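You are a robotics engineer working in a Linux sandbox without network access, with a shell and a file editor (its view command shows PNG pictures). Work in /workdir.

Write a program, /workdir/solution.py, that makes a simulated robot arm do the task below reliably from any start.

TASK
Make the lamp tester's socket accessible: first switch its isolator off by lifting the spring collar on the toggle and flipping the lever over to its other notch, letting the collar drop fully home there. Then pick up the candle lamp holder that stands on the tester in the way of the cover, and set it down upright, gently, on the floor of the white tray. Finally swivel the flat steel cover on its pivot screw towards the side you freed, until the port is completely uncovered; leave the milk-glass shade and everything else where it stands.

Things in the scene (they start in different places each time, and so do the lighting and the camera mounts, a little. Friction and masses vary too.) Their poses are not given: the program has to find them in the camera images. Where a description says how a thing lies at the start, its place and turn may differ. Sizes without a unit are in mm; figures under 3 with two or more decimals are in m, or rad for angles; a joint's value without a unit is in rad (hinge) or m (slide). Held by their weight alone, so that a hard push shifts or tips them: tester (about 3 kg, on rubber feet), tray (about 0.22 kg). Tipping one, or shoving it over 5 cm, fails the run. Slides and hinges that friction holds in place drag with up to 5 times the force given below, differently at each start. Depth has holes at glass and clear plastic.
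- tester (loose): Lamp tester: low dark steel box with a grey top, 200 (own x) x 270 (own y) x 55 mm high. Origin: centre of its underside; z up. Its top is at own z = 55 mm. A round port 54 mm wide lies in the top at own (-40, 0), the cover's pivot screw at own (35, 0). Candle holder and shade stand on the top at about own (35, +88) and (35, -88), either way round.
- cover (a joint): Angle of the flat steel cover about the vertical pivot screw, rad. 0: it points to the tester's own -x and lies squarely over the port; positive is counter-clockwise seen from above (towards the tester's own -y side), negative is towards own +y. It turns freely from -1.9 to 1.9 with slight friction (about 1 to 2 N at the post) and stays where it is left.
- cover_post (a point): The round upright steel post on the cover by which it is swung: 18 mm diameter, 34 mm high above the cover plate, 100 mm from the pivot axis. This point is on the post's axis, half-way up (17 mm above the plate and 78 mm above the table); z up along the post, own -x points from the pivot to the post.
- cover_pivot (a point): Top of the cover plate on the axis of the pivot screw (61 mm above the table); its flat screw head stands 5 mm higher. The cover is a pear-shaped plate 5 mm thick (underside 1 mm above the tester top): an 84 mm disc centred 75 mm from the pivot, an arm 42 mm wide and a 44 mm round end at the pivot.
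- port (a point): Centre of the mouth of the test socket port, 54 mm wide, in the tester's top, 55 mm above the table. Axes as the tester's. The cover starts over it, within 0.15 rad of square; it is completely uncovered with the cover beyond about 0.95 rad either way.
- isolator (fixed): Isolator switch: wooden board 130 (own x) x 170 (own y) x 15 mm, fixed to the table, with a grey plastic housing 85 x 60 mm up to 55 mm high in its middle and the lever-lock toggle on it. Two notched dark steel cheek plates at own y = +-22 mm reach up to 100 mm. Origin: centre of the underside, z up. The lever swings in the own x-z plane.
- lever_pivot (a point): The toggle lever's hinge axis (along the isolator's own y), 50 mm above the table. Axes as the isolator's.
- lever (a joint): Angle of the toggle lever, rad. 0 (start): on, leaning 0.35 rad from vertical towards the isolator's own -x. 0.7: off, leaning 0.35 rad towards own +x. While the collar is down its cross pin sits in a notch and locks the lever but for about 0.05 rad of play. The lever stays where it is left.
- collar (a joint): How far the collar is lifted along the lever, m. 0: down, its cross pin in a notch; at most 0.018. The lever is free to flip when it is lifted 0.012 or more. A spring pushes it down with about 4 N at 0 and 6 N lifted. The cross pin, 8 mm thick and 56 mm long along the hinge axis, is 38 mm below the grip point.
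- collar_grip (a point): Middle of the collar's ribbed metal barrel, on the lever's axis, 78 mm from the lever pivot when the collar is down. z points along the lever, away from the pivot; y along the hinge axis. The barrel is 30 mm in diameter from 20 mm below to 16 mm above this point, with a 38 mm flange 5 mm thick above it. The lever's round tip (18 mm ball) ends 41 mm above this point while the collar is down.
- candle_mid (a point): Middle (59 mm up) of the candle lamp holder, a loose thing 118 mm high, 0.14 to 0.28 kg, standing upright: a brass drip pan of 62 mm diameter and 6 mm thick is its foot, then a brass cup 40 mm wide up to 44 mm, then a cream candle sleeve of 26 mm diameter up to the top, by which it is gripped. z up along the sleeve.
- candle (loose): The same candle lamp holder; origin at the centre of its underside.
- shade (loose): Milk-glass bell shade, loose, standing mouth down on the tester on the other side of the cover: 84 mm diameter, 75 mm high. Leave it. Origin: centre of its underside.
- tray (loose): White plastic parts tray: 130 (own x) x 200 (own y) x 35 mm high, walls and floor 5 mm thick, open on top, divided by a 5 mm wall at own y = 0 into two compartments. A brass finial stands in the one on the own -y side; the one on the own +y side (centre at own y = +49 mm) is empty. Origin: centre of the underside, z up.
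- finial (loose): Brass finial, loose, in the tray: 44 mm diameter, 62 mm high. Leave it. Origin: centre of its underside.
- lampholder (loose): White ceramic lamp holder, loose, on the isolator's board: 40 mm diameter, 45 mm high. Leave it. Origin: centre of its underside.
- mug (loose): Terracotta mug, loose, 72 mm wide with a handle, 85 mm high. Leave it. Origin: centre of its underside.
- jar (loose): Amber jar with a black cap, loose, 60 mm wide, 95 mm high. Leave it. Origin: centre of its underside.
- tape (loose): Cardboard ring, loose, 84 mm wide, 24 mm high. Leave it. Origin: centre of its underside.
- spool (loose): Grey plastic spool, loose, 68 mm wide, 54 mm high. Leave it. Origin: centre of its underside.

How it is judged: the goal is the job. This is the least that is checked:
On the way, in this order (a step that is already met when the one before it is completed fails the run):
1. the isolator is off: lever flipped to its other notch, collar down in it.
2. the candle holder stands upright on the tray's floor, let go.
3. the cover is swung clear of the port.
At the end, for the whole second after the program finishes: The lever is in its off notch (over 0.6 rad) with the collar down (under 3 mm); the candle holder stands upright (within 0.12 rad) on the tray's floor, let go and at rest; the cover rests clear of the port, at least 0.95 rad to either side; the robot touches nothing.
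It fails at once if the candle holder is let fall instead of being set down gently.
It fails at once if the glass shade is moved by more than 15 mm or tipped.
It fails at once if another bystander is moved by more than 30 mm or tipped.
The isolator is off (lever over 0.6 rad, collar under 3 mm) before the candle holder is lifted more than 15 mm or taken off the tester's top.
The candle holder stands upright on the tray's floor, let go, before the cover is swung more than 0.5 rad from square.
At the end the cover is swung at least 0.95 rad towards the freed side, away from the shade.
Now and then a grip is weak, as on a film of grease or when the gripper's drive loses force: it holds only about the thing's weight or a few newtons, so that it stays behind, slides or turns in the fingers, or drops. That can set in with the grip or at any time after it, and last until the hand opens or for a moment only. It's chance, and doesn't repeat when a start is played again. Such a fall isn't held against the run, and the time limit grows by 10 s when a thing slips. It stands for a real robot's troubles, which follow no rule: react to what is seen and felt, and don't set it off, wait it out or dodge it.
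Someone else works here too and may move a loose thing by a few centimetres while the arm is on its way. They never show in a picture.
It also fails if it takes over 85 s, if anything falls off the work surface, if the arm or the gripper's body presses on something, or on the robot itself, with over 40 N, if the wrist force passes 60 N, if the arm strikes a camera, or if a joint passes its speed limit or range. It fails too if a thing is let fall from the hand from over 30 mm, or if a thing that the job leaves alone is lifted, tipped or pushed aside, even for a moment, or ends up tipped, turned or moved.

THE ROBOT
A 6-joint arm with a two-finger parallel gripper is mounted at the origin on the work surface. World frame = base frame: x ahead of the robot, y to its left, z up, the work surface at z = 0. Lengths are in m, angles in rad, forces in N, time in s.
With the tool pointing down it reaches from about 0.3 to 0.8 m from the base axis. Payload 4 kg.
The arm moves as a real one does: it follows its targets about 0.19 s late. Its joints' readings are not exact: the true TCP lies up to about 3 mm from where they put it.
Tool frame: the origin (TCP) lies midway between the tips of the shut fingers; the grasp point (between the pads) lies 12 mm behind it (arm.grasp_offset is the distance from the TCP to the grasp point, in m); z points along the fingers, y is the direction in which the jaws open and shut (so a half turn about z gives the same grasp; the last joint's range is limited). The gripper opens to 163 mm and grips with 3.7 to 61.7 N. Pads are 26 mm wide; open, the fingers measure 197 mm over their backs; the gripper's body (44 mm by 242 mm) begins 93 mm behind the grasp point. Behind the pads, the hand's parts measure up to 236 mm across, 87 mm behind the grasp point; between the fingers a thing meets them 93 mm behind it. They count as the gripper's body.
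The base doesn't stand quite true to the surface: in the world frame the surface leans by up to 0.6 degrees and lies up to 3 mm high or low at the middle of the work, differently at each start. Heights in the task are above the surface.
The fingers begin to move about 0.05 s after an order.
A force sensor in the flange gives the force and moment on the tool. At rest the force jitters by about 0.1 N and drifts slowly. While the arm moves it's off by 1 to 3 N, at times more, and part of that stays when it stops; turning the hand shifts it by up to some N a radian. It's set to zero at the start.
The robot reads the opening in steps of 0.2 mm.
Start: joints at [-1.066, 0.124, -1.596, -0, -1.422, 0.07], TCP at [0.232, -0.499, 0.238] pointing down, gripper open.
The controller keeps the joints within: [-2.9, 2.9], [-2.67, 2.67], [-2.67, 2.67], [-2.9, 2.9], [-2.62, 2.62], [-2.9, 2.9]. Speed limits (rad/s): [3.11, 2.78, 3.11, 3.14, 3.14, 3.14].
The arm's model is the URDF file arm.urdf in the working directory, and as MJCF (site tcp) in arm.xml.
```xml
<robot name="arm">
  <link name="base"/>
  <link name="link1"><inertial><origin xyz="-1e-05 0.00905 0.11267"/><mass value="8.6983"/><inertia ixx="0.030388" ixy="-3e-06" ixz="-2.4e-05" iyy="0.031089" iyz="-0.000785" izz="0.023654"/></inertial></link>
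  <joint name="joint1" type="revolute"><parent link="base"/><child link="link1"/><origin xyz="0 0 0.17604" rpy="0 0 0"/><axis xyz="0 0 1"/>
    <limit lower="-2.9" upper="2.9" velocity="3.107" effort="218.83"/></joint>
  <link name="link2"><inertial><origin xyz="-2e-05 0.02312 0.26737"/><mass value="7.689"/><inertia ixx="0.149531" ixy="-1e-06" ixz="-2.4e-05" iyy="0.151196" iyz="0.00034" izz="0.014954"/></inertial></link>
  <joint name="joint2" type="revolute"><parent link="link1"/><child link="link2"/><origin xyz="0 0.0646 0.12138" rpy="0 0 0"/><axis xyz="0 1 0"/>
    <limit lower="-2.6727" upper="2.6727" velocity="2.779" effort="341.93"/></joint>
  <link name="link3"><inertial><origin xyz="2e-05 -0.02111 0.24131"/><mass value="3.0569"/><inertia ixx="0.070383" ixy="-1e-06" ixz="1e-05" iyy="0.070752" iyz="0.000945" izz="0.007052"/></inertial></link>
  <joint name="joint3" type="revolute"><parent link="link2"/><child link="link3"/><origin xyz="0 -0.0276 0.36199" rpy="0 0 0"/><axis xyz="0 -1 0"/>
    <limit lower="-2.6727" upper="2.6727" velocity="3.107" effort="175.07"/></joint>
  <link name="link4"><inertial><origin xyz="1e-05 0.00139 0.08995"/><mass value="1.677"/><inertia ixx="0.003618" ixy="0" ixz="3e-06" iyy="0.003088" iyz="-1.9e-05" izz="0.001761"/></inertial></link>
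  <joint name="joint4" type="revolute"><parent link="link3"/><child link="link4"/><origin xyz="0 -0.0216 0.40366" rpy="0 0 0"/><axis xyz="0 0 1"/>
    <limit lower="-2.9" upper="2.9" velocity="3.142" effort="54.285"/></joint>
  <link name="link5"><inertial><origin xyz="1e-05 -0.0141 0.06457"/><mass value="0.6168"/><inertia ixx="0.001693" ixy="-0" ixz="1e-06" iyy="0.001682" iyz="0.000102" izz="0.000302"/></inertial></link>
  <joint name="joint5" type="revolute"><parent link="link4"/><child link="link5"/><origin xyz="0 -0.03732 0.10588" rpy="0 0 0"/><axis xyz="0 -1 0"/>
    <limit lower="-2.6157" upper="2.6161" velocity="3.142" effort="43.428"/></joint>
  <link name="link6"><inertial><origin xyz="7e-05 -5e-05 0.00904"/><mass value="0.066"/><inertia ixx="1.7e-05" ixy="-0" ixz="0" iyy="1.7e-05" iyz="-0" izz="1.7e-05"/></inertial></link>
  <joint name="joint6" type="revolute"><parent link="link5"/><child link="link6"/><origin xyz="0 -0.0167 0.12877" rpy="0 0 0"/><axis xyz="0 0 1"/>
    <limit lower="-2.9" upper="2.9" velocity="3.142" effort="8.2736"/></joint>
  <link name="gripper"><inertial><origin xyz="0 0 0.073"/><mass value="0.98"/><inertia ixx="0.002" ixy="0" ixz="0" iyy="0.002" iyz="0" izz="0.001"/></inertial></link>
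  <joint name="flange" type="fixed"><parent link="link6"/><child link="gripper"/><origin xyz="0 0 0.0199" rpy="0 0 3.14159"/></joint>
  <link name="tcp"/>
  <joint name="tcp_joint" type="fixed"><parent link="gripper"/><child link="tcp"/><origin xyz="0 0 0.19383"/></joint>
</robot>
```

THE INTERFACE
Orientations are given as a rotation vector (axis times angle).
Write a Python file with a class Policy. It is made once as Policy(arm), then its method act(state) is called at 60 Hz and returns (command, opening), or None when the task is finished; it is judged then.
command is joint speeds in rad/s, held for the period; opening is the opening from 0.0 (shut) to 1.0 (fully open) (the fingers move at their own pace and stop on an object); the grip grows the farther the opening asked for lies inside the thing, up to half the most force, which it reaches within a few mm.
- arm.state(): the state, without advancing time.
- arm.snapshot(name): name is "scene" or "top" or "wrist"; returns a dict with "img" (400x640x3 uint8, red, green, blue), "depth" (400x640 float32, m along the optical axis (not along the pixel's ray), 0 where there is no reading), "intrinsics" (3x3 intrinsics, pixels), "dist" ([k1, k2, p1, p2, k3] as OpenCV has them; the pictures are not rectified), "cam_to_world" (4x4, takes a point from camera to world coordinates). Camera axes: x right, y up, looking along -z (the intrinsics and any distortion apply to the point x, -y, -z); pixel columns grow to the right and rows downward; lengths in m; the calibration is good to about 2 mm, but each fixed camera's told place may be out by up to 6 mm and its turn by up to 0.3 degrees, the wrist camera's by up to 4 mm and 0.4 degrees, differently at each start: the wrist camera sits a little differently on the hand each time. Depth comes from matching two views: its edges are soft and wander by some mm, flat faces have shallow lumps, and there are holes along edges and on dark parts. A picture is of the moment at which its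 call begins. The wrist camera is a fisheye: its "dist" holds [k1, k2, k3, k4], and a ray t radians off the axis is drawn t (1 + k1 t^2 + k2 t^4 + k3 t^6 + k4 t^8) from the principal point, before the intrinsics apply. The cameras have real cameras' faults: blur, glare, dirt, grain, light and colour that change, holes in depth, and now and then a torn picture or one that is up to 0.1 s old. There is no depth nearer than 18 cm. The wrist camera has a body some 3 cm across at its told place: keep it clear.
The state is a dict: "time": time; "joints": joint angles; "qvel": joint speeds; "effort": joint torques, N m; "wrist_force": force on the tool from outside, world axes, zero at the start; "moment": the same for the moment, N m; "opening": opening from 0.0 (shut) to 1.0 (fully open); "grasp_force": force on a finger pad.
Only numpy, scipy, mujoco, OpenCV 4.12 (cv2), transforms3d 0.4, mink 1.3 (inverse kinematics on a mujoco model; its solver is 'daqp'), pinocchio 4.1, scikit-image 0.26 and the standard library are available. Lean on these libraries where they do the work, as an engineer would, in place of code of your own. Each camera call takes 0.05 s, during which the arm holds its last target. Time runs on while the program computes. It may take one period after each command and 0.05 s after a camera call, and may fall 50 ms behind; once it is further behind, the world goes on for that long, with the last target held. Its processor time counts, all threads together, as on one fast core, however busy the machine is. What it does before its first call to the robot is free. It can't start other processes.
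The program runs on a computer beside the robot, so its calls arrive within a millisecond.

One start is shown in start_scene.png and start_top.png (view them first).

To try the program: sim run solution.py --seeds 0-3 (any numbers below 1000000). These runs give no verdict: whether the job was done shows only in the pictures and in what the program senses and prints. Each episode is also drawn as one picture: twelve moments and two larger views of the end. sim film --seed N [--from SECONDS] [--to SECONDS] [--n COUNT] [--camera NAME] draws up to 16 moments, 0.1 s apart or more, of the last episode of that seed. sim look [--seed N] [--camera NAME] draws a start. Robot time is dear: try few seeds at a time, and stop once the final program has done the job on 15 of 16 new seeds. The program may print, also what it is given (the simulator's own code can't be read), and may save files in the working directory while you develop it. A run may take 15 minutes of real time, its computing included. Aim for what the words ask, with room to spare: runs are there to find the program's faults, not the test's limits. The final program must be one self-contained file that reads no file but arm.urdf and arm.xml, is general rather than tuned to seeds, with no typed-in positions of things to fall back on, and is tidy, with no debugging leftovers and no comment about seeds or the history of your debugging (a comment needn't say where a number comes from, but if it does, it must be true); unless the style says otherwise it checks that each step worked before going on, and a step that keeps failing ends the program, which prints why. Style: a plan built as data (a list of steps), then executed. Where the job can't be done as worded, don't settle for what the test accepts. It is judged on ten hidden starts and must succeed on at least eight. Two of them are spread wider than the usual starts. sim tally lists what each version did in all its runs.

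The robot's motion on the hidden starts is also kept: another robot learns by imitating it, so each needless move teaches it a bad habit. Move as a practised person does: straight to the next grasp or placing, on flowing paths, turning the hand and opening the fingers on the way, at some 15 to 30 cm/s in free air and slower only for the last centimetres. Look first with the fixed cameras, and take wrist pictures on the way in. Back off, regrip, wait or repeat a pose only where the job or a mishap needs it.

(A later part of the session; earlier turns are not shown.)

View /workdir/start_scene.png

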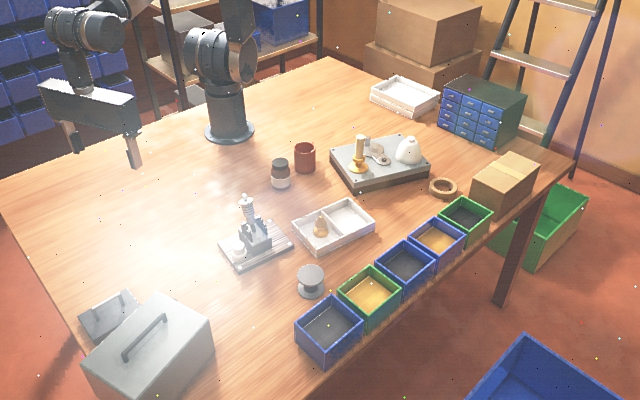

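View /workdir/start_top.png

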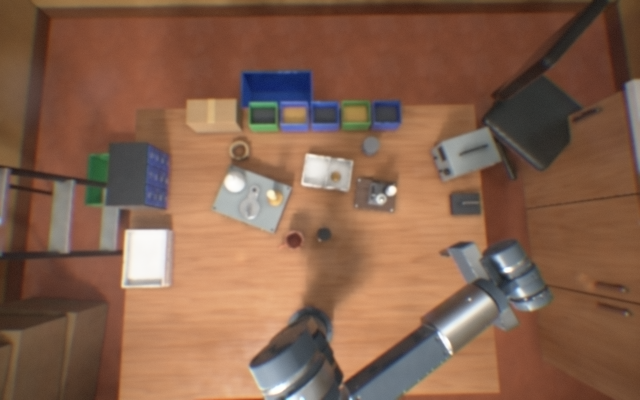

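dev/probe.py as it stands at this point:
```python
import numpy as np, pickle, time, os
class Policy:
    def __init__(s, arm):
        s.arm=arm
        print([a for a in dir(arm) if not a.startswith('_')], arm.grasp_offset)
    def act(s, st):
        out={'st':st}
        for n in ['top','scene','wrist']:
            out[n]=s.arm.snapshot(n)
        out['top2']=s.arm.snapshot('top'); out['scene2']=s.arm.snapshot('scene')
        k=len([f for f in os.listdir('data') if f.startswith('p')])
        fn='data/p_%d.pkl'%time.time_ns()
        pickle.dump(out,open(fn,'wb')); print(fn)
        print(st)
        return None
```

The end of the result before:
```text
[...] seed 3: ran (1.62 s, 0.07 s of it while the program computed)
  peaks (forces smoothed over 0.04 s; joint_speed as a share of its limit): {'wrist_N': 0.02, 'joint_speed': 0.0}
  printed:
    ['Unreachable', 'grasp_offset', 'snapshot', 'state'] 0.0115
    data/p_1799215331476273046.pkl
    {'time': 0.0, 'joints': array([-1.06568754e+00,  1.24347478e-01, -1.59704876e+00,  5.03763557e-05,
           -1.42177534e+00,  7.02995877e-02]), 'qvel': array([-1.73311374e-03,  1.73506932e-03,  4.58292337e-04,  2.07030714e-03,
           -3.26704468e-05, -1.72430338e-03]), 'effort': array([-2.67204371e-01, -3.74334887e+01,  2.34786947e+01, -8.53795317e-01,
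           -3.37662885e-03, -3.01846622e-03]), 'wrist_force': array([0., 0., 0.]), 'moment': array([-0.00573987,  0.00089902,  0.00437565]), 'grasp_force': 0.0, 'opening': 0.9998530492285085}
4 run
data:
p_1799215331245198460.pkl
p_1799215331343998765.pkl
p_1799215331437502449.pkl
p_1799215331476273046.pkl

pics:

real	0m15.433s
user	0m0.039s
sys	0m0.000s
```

```bash
cd /workdir; mv data/p_1799215331245198460.pkl data/s0.pkl; mv data/p_1799215331437502449.pkl data/s1.pkl; mv data/p_1799215331343998765.pkl data/s2.pkl; mv data/p_1799215331476273046.pkl data/s3.pkl
sim run dev/probe.py --seeds 4-11 | python -c "
import sys,re,os
for l in sys.stdin:
    m=re.match(r'seed (\d+)',l)
    if m: s=m.group(1)
    if 'data/p_' in l: os.rename(l.strip(),'data/s%s.pkl'%s)
"
cat > dev/v1.py <<'E'
import pickle,numpy as np,cv2
np.set_printoptions(precision=4,suppress=True)
for s in range(2):
  d=pickle.load(open(f'data/s{s}.pkl','rb'))
  for n in ['top','scene','wrist']:
    print(n,d[n].keys(),d[n]['intrinsics'],d[n]['dist'],d[n]['cam_to_world'],sep='\n')
for n in ['top','scene']:
  ims=[pickle.load(open(f'data/s{s}.pkl','rb'))[n]['img'][...,::-1] for s in range(12)]
  cv2.imwrite(f'pics/all_{n}.png',np.vstack([np.hstack(ims[i:i+3]) for i in range(0,12,3)]))
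d=pickle.load(open(f'data/s0.pkl','rb'))
rows=[]
for n in ['top','scene','wrist']:
  D=d[n]['depth']; v=D[D>0]; lo,hi=np.percentile(v,[1,70])
  c=cv2.applyColorMap(np.clip((D-lo)/(hi-lo)*255,0,255).astype(np.uint8),cv2.COLORMAP_TURBO); c[D==0]=0
  rows.append(np.hstack([d[n]['img'][...,::-1],c]))
cv2.imwrite('pics/d.png',np.vstack(rows))
E
python dev/v1.py
```

View /workdir/pics/d.png

View /workdir/pics/all_top.png

View /workdir/pics/all_scene.png

```text
top
dict_keys(['img', 'depth', 'intrinsics', 'dist', 'cam_to_world'])
[[291.7333   0.     318.5   ]
 [  0.     291.7333 200.1   ]
 [  0.       0.       1.    ]]
[0. 0. 0. 0. 0.]
[[-0.0073  0.9913 -0.1313  0.3845]
 [-1.     -0.0077 -0.0026 -0.0432]
 [-0.0036  0.1313  0.9913  1.2314]
 [ 0.      0.      0.      1.    ]]
scene
dict_keys(['img', 'depth', 'intrinsics', 'dist', 'cam_to_world'])
[[473.9   0.  315.3]
 [  0.  473.9 176.3]
 [  0.    0.    1. ]]
[ 0.16 -0.22  0.    0.    0.  ]
[[ 0.6882 -0.4456  0.5726  1.3279]
 [ 0.7255  0.4159 -0.5483 -0.7958]
 [ 0.0062  0.7927  0.6095  0.9548]
 [ 0.      0.      0.      1.    ]]
wrist
dict_keys(['img', 'depth', 'intrinsics', 'dist', 'cam_to_world'])
[[419.3   0.  319.5]
 [  0.  419.  199.5]
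 [  0.    0.    1. ]]
[-0.012  0.     0.     0.   ]
[[-0.9068  0.4068  0.1105  0.2597]
 [-0.4215 -0.8744 -0.2405 -0.5717]
 [-0.0012 -0.2646  0.9643  0.4115]
 [ 0.      0.      0.      1.    ]]
top
dict_keys(['img', 'depth', 'intrinsics', 'dist', 'cam_to_world'])
[[291.7333   0.     318.5   ]
 [  0.     291.7333 200.1   ]
 [  0.       0.       1.    ]]
[0. 0. 0. 0. 0.]
[[-0.02    0.991  -0.1323  0.3771]
 [-0.9998 -0.0202 -0.0002 -0.0251]
 [-0.0028  0.1323  0.9912  1.2509]
 [ 0.      0.      0.      1.    ]]
scene
dict_keys(['img', 'depth', 'intrinsics', 'dist', 'cam_to_world'])
[[473.9   0.  315.3]
 [  0.  473.9 176.3]
 [  0.    0.    1. ]]
[ 0.16 -0.22  0.    0.    0.  ]
[[ 0.6976 -0.4212  0.5795  1.3381]
 [ 0.7164  0.4082 -0.5658 -0.8114]
 [ 0.0018  0.8099  0.5865  0.9118]
 [ 0.      0.      0.      1.    ]]
wrist
dict_keys(['img', 'depth', 'intrinsics', 'dist', 'cam_to_world'])
[[419.3   0.  319.5]
 [  0.  419.  199.5]
 [  0.    0.    1. ]]
[-0.012  0.     0.     0.   ]
[[-0.9068  0.4068  0.1105  0.2597]
 [-0.4215 -0.8744 -0.2405 -0.5717]
 [-0.0012 -0.2646  0.9643  0.4115]
 [ 0.      0.      0.      1.    ]]
```

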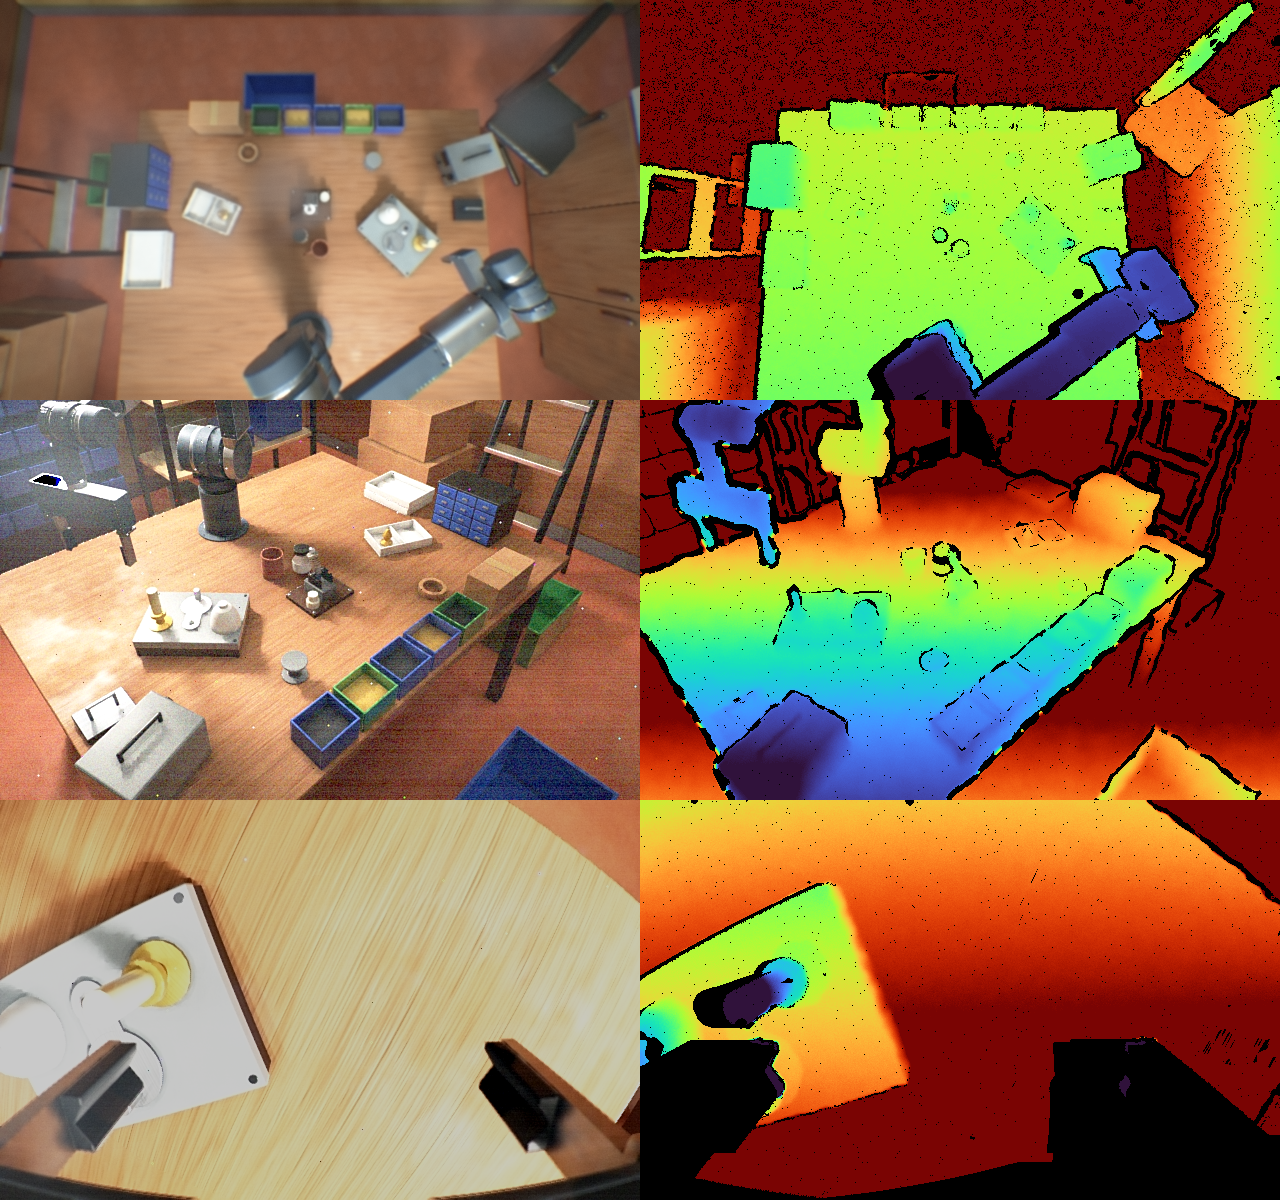

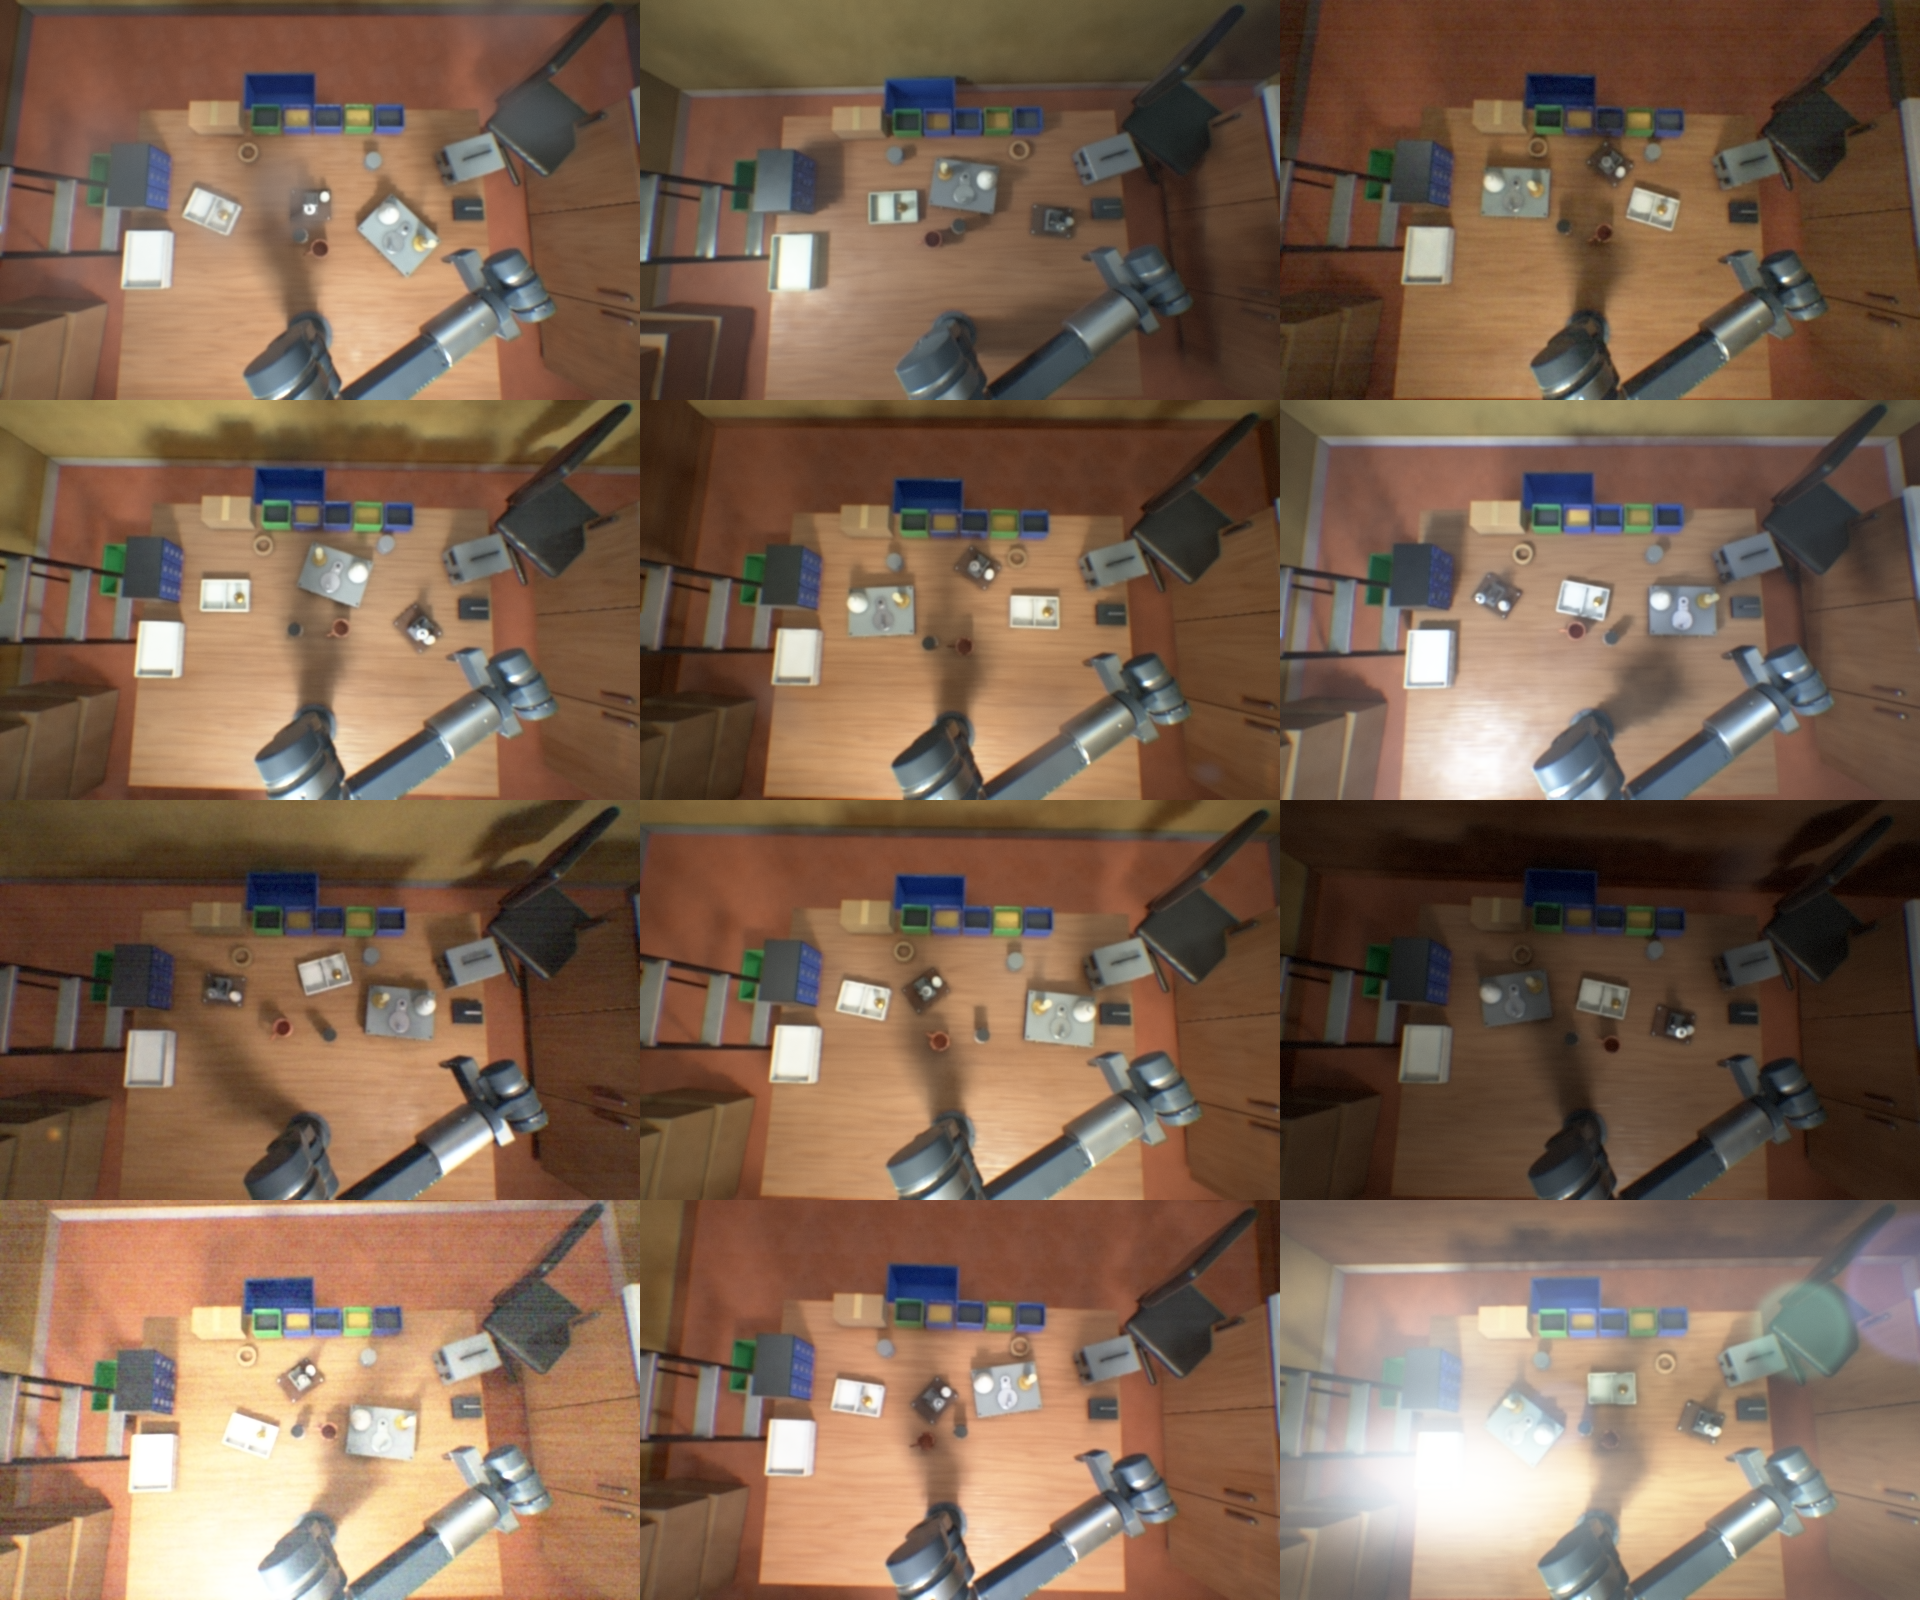

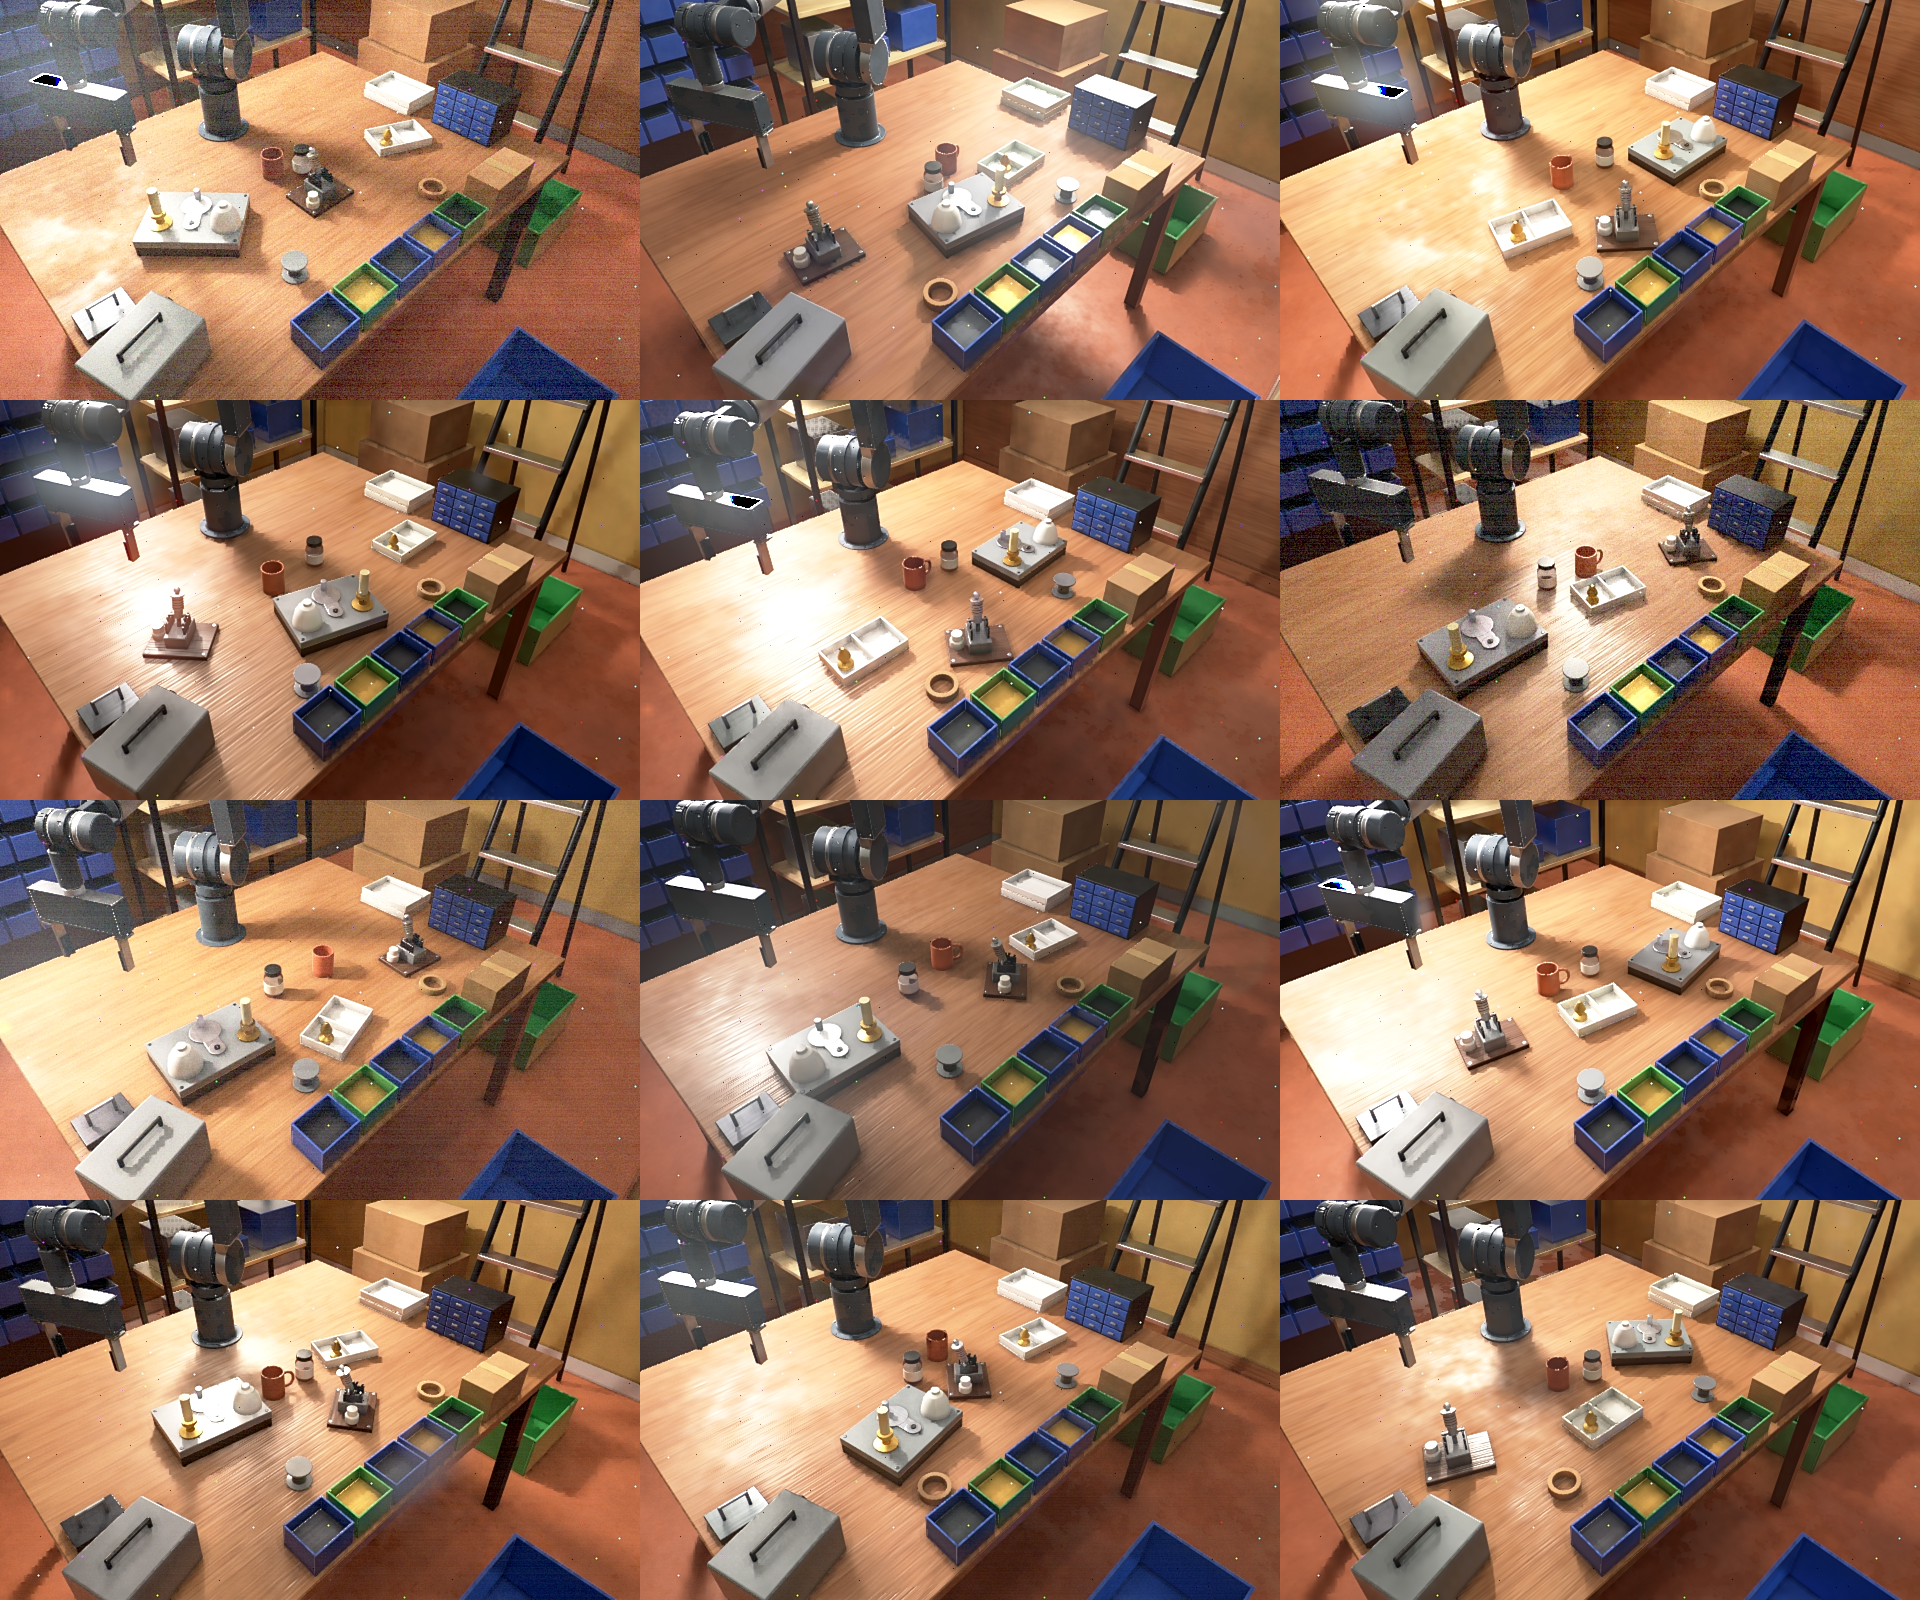

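```bash
cd /workdir; cat > dev/common.py <<'E'
import pickle,numpy as np,cv2
np.set_printoptions(precision=4,suppress=True,linewidth=160)
def rays(s):
    h,w=s['depth'].shape
    uv=np.stack(np.meshgrid(np.arange(w),np.arange(h)),-1).reshape(-1,1,2).astype(np.float64)
    K=np.asarray(s['intrinsics'],float);D=np.asarray(s['dist'],float)
    n=cv2.fisheye.undistortPoints(uv,K,D) if len(D)==4 else cv2.undistortPoints(uv,K,D)
    n=n.reshape(h,w,2)
    return np.dstack([n[...,0],-n[...,1],-np.ones((h,w))])
def cloud(s):
    P=rays(s)*s['depth'][...,None]; T=np.asarray(s['cam_to_world'])
    return P@T[:3,:3].T+T[:3,3], s['depth']>0
def plane(P):
    m=(P[:,0]>.2)&(P[:,0]<.8)&(abs(P[:,1])<.55)&(abs(P[:,2])<.03)
    Q=P[m]; A=np.c_[Q[:,:2],np.ones(len(Q))]; c=np.array([0,0,np.median(Q[:,2])])
    for t in [.015,.008,.005,.005]:
        k=abs(A@c-Q[:,2])<t; c=np.linalg.lstsq(A[k],Q[k,2],rcond=None)[0]
    return c,np.std((A@c-Q[:,2])[k])
def hmap(P,x0,x1,y0,y1,r):
    i=((x1-P[:,0])/r).astype(int);j=((y1-P[:,1])/r).astype(int)
    H=np.full((int((x1-x0)/r),int((y1-y0)/r)),-1.)
    k=(i>=0)&(j>=0)&(i<H.shape[0])&(j<H.shape[1])
    np.maximum.at(H,(i[k],j[k]),P[k,2]);return H
def col(H,lo=-.01,hi=.16):
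    c=cv2.applyColorMap(np.clip((H-lo)/(hi-lo)*255,0,255).astype(np.uint8),cv2.COLORMAP_TURBO);c[H<-.5]=0;return c
E
cat > dev/v2.py <<'E'
from common import *
rows=[]
for s in range(12):
  d=pickle.load(open(f'data/s{s}.pkl','rb'));r=[]
  for n in ['top','scene']:
    P,m=cloud(d[n]);P=P[m];c,sd=plane(P);print(s,n,c,round(sd,4))
    P[:,2]-=P[:,:2]@c[:2]+c[2]
    r.append(cv2.resize(col(hmap(P,.15,.95,-.75,.75,.005)),None,fx=3,fy=3,interpolation=0))
  rows.append(np.hstack(r))
cv2.imwrite('pics/d.png',np.vstack([rows[i] for i in (0,7,8,11)]))
E
python dev/v2.py
```

View /workdir/pics/d.png

```text
0 top [-0.0011  0.0073  0.0054] 0.0026
0 scene [-0.0041  0.0098  0.0155] 0.0025
1 top [-0.0089  0.0049  0.0019] 0.0026
1 scene [-0.005   0.0033 -0.0004] 0.0025
2 top [0.0047 0.0075 0.0015] 0.0026
2 scene [ 0.0046  0.0142 -0.0006] 0.0026
3 top [ 0.0086 -0.0003  0.005 ] 0.0026
3 scene [ 0.0083  0.0022 -0.01  ] 0.0026
4 top [-0.007  -0.0022  0.0024] 0.0026
4 scene [-0.0045  0.0012  0.0122] 0.0025
5 top [-0.0013  0.0094 -0.008 ] 0.0026
5 scene [-0.0035  0.0077  0.0047] 0.0025
6 top [-0.006  -0.0026  0.0086] 0.0026
6 scene [-0.0042  0.0025  0.0046] 0.0025
7 top [ 0.0096  0.0083 -0.0074] 0.0026
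7 scene [-0.0018  0.0102  0.0055] 0.0025
8 top [-0.0024 -0.0004  0.002 ] 0.0026
8 scene [-0.0007 -0.0043 -0.0093] 0.0025
9 top [-0.0052 -0.0039  0.0051] 0.0026
9 scene [-0.0075  0.0018  0.0019] 0.0025
10 top [-0.0085  0.0084  0.0078] 0.0026
10 scene [-0.0013  0.0052  0.0007] 0.0025
11 top [ 0.0018 -0.004  -0.0085] 0.0026
11 scene [-0.0015 -0.0035 -0.0014] 0.0025
```

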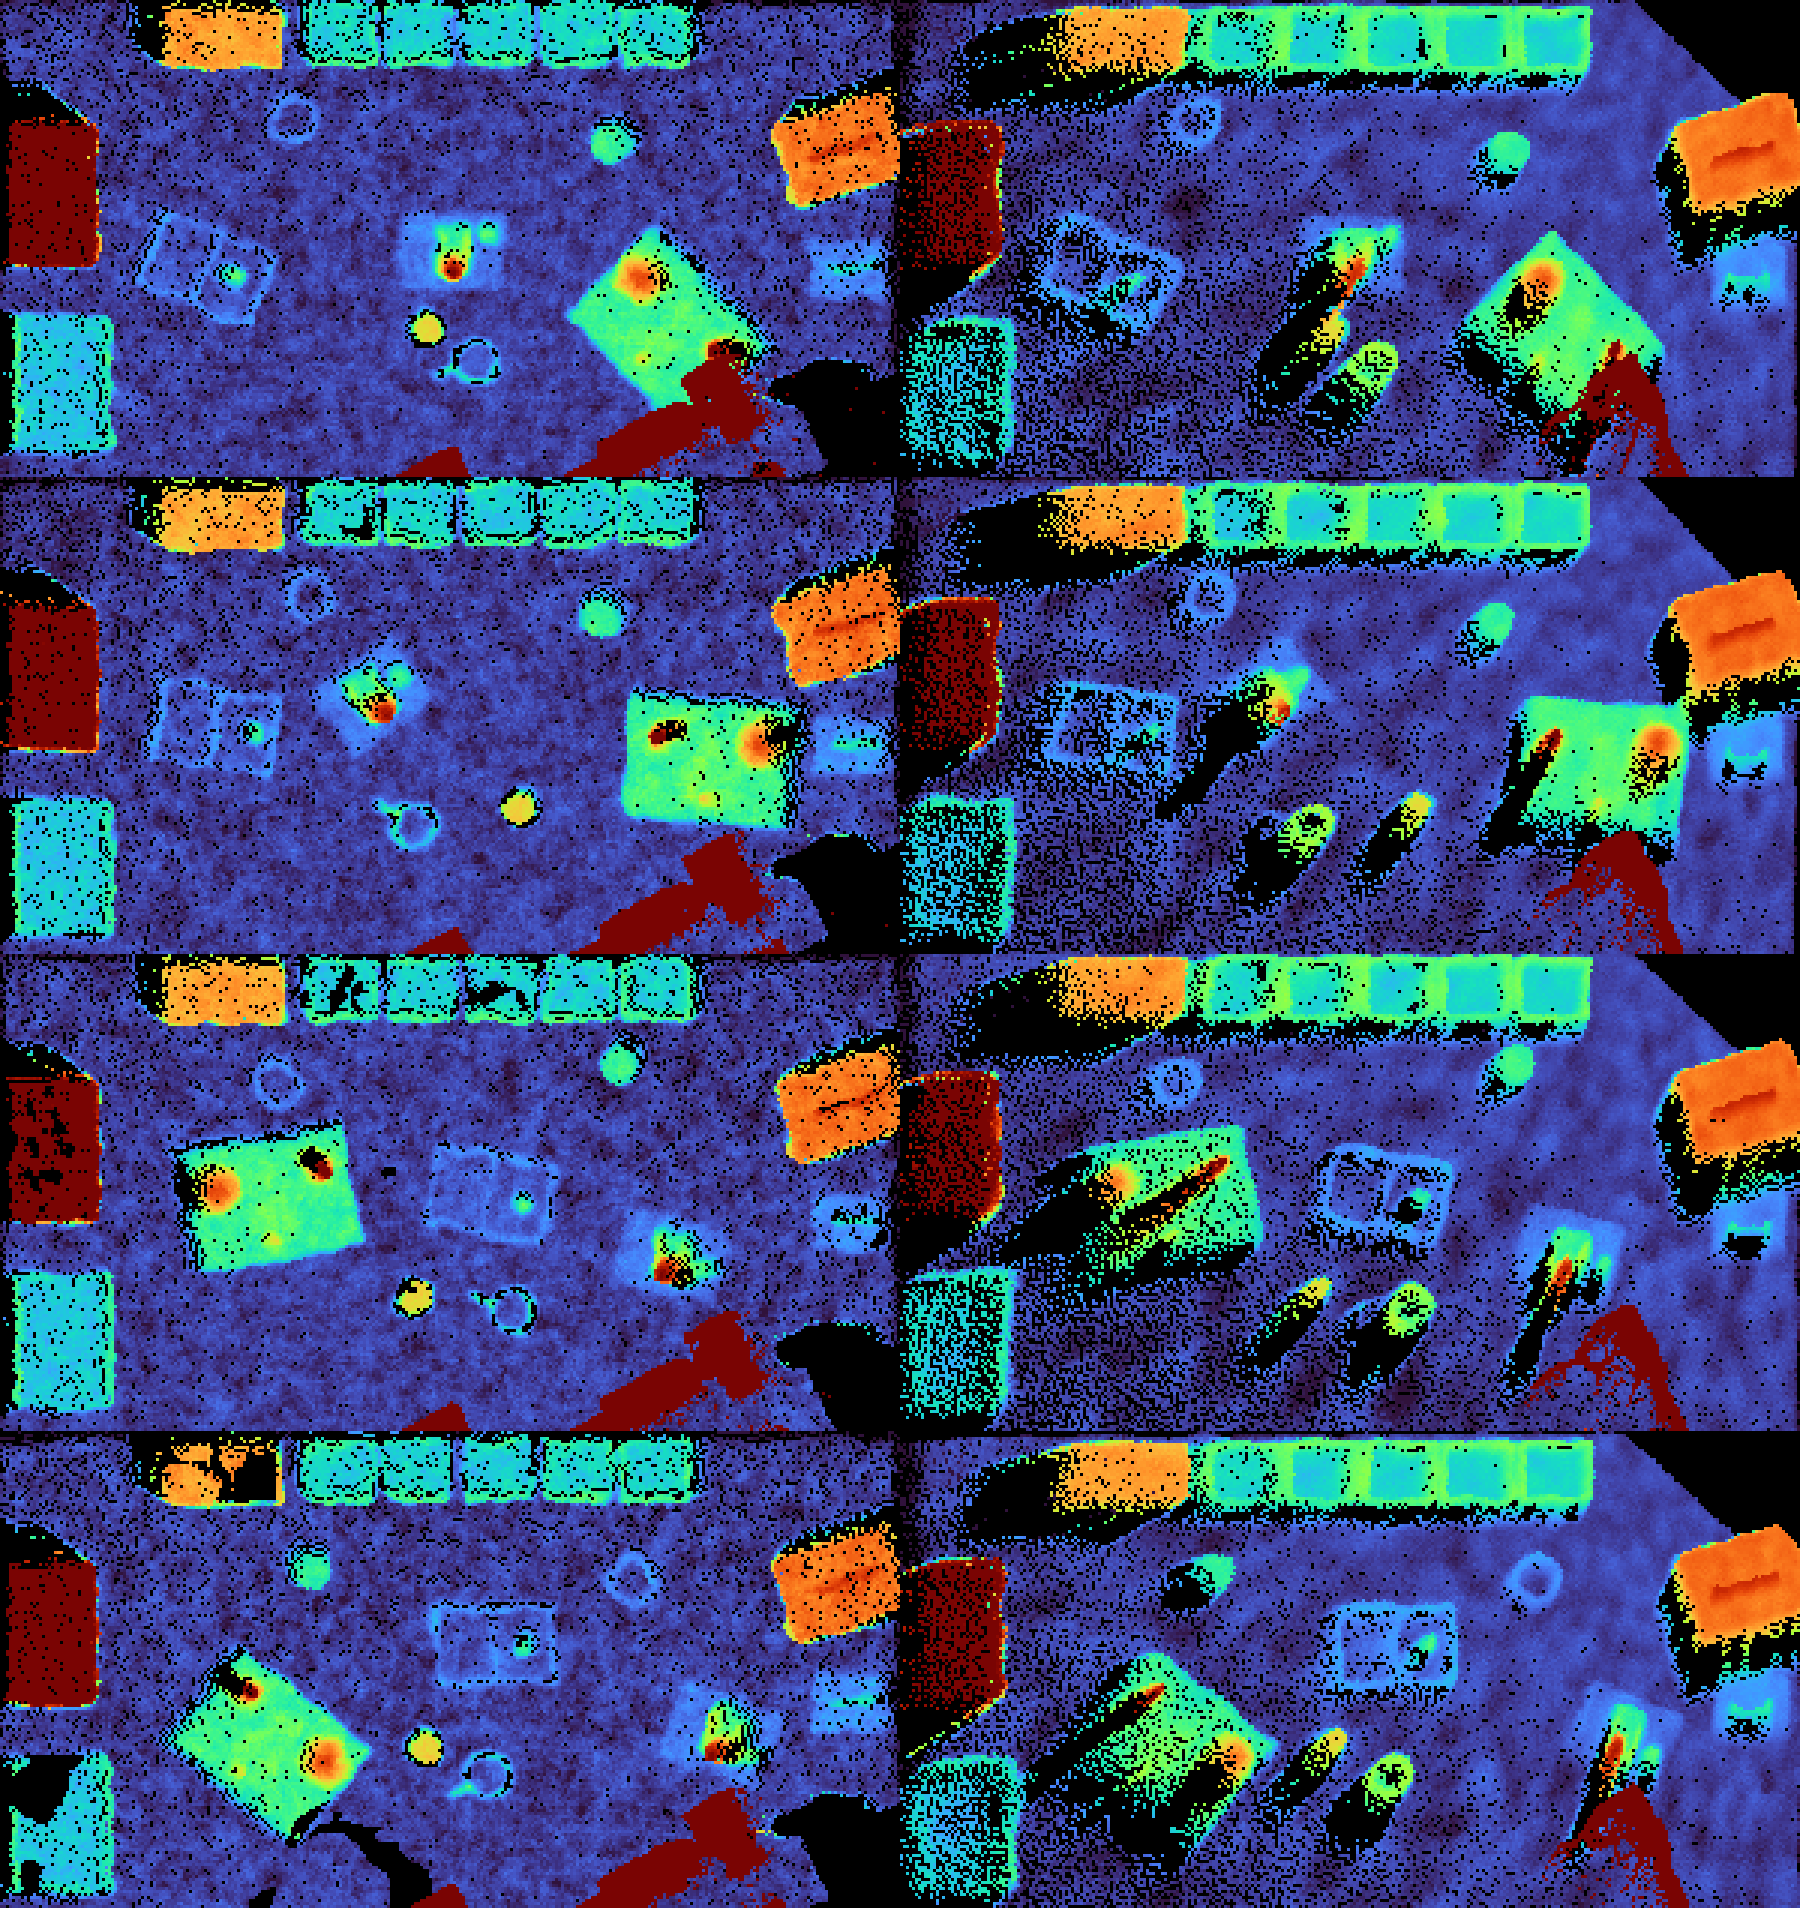

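```bash
cd /workdir; cat > dev/coarse.py <<'E'
from common import *
import time
from scipy import ndimage as ndi
CELL=.006
def box(x,y,cx,cy,sx,sy): return (abs(x-cx)<=sx/2)&(abs(y-cy)<=sy/2)
def disc(x,y,cx,cy,d): return np.hypot(x-cx,y-cy)<=d/2
def t_tester(side):
    def f(x,y):
        h=55.*box(x,y,0,0,200,270)
        h[disc(x,y,-40,0,84)]=61;h[disc(x,y,-65,0,18)]=95
        h[disc(x,y,35,88*side,26)]=173
        r=np.hypot(x-35,y+88*side);h=np.maximum(h,np.where(r<42,55+75*np.sqrt(np.clip(1-(r/42)**2,0,1)),0))
        return h,box(x,y,0,0,230,300)
    return f
def t_iso(x,y):
    h=15.*box(x,y,0,0,130,170);h[box(x,y,0,0,85,60)]=55
    h[box(x,y,0,22,70,6)|box(x,y,0,-22,70,6)]=90
    h[disc(x,y,-33,0,38)]=145
    return h,box(x,y,0,0,155,195)
def t_tray(x,y):
    h=35.*box(x,y,0,0,130,200);h[box(x,y,0,49,120,92)|box(x,y,0,-49,120,92)]=5
    h[disc(x,y,0,-49,30)]=50
    return h,box(x,y,0,0,160,230)
def templ(f,yaw):
    n=32;ss=3
    g=(np.arange((2*n+1)*ss)-((2*n+1)*ss-1)/2)*CELL*1000/ss
    X,Y=np.meshgrid(g,g,indexing='ij');c,s=np.cos(yaw),np.sin(yaw)
    h,m=f(c*X+s*Y,-s*X+c*Y)
    h=cv2.GaussianBlur(cv2.resize(h.astype(np.float32),(2*n+1,)*2,interpolation=cv2.INTER_AREA),(0,0),1)
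    m=cv2.resize(m.astype(np.float32),(2*n+1,)*2,interpolation=cv2.INTER_AREA)
    return h/1000,m
YAWS=np.arange(48)*np.pi/24
TT={k:[templ(f,y) for y in YAWS] for k,f in dict(tp=t_tester(1),tn=t_tester(-1),iso=t_iso,tray=t_tray).items()}
def hm(P):
    P=P[P[:,2]<.19]
    i=np.rint((P[:,0]-.1)/CELL).astype(int);j=np.rint((P[:,1]+.75)/CELL).astype(int)
    sh=(140,250);k=(i>=0)&(j>=0)&(i<sh[0])&(j<sh[1])
    H=np.full(sh,-1,np.float32);np.maximum.at(H,(i[k],j[k]),P[k,2]);return H
def detect(snaps):
    Hs=[]
    for s in snaps:
        P,m=cloud(s);P=P[m];c,sd=plane(P[::5]);P[:,2]-=P[:,:2]@c[:2]+c[2];Hs.append(hm(P))
    H=Hs[0];d=ndi.distance_transform_edt(H<-.5);H=np.where(d>1.5,Hs[1],H)
    H=H[tuple(ndi.distance_transform_edt(H<-.5,return_distances=False,return_indices=True))]
    H=cv2.GaussianBlur(np.maximum(H,-.005),(0,0),.7)
    out={}
    for k,T in TT.items():
        best=[]
        for y,(h,m) in zip(YAWS,T):
            a=cv2.filter2D(H,-1,h*m,borderType=0);b=cv2.filter2D(H*H,-1,m,borderType=0)
            sc=2*a/(b+(h*h*m).sum());i,j=np.unravel_index(sc.argmax(),sc.shape)
            best.append((sc[i,j],.1+i*CELL,-.75+j*CELL,(y+np.pi)%(2*np.pi)-np.pi))
        best.sort(reverse=True);b=best[0]
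        alt=[q for q in best if np.hypot(q[1]-b[1],q[2]-b[2])>.05 or abs((q[3]-b[3]+np.pi)%(2*np.pi)-np.pi)>.6]
        out[k]=(np.array(b),np.array(alt[0]))
    return out
if __name__=='__main__':
  for s in range(12):
    d=pickle.load(open(f'data/s{s}.pkl','rb'));t=time.process_time()
    o=detect([d['top'],d['scene']]);print(s,time.process_time()-t)
    for k in o:print('  ',k,*o[k])
E
python dev/coarse.py
```

```text
0 3.7510183280000002
   tp [ 0.96    0.4    -0.36   -0.7854] [ 0.9134  0.412  -0.378   1.9635]
   tn [ 0.9804  0.4    -0.36   -0.7854] [ 0.8973  0.4    -0.36    2.3562]
   iso [ 0.9725  0.532  -0.006   0.    ] [ 0.9288  0.532  -0.018  -0.6545]
   tray [ 0.8443  0.508   0.408  -0.3927] [0.7737 0.472  0.318  2.7489]
1 2.986302493
   tp [ 0.9778  0.604  -0.048  -0.1309] [ 0.9034  0.604  -0.048   3.0107]
   tn [ 0.9586  0.604  -0.048  -0.1309] [ 0.9134  0.622  -0.048  -3.0107]
   iso [ 0.9548  0.448  -0.426  -0.2618] [ 0.9406  0.442  -0.438  -0.9163]
   tray [0.8667 0.52   0.258  0.    ] [0.803  0.49   0.252  0.6545]
2 2.7879850479999995
   tp [ 0.9503  0.568   0.312  -0.1309] [0.9039 0.592  0.306  2.7489]
   tn [ 0.9669  0.568   0.312  -0.1309] [ 0.9155  0.586   0.312  -3.0107]
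   iso [ 0.9652  0.718  -0.09   -0.5236] [ 0.9378  0.706  -0.096  -1.1781]
   tray [ 0.8738  0.52   -0.264  -0.2618] [ 0.81   0.472 -0.294  1.309]
3 2.64228516
   tp [ 0.9786  0.634  -0.078  -0.3927] [ 0.902   0.634  -0.078   2.8798]
   tn [ 0.9585  0.634  -0.078  -0.3927] [ 0.9095  0.652  -0.084  -3.1416]
   iso [ 0.9639  0.412  -0.438  -0.9163] [ 0.9397  0.4    -0.438  -1.5708]
   tray [0.8671 0.532  0.384  0.    ] [0.7836 0.502  0.372  0.6545]
4 2.779402868
   tp [0.9558 0.496  0.306  0.1309] [0.9044 0.52   0.306  2.7489]
   tn [0.9746 0.496  0.306  0.    ] [ 0.8996  0.496   0.306  -3.0107]
   iso [ 0.9601  0.7    -0.102  -0.5236] [ 0.9365  0.688  -0.108  -1.1781]
   tray [ 0.8457  0.502  -0.348   0.    ] [ 0.7564  0.472  -0.36    0.6545]
5 2.7207693509999977
   tp [ 0.9596  0.49   -0.384   0.    ] [ 0.9069  0.49   -0.384  -3.1416]
   tn [ 0.9844  0.49   -0.384   0.    ] [ 0.9051  0.49   -0.384  -3.1416]
   iso [ 0.9341  0.568   0.402  -0.3927] [0.9089 0.568  0.414  0.2618]
   tray [ 0.8408  0.538   0.018  -0.1309] [ 0.7938  0.568  -0.006  -0.9163]
6 4.123936899
   tp [ 0.984   0.502  -0.378  -0.1309] [ 0.9069  0.502  -0.378   3.0107]
   tn [ 0.9627  0.502  -0.378  -0.1309] [ 0.9094  0.502  -0.378  -3.1416]
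   iso [0.9249 0.592  0.366  0.    ] [0.8978 0.58   0.384  1.0472]
   tray [ 0.8711  0.658  -0.066   0.2618] [ 0.781   0.688  -0.066  -0.3927]
7 3.350407834000002
   tp [ 0.9775  0.478  -0.432  -0.1309] [ 0.9023  0.478  -0.432   3.0107]
   tn [ 0.9606  0.478  -0.432  -0.1309] [ 0.908   0.478  -0.432  -3.1416]
   iso [0.9674 0.586  0.132  0.6545] [0.9297 0.592  0.114  0.    ]
   tray [ 0.8082  0.532   0.384  -0.1309] [0.7717 0.49   0.36   0.7854]
8 2.880593789999999
   tp [0.9573 0.544  0.3    0.1309] [0.9023 0.556  0.3    2.8798]
   tn [0.975  0.538  0.3    0.1309] [ 0.8917  0.544   0.3    -3.0107]
   iso [ 0.9432  0.448  -0.372  -0.2618] [ 0.9326  0.436  -0.384  -1.0472]
   tray [ 0.8667  0.55   -0.072  -0.2618] [ 0.8324  0.514  -0.072   0.3927]
9 2.8076239969999968
   tp [ 0.965   0.412  -0.288  -0.1309] [ 0.9105  0.412  -0.288   3.0107]
   tn [ 0.9773  0.412  -0.288  -0.1309] [ 0.9097  0.412  -0.288   3.0107]
   iso [0.9672 0.646  0.048  0.5236] [ 0.9417  0.652   0.03   -0.1309]
   tray [ 0.846   0.418   0.264  -0.2618] [0.8163 0.358  0.21   1.7017]
10 2.7909179700000024
   tp [ 0.9653  0.568  -0.24    0.1309] [ 0.9103  0.574  -0.24   -3.0107]
   tn [ 0.9756  0.568  -0.24    0.1309] [ 0.9148  0.586  -0.234  -2.7489]
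   iso [0.9608 0.52   0.06   0.9163] [0.926  0.532  0.048  0.2618]
   tray [ 0.8389  0.52    0.396  -0.1309] [0.7945 0.508  0.3    3.0107]
11 2.6177772200000007
   tp [ 0.9756  0.424   0.3    -0.6545] [0.9035 0.424  0.3    2.4871]
   tn [ 0.9552  0.424   0.3    -0.6545] [0.9075 0.442  0.294  3.0107]
   iso [ 0.9393  0.448  -0.456  -0.2618] [ 0.919   0.436  -0.468  -0.9163]
   tray [ 0.8663  0.592  -0.072   0.    ] [ 0.8131  0.592  -0.168  -3.1416]
```

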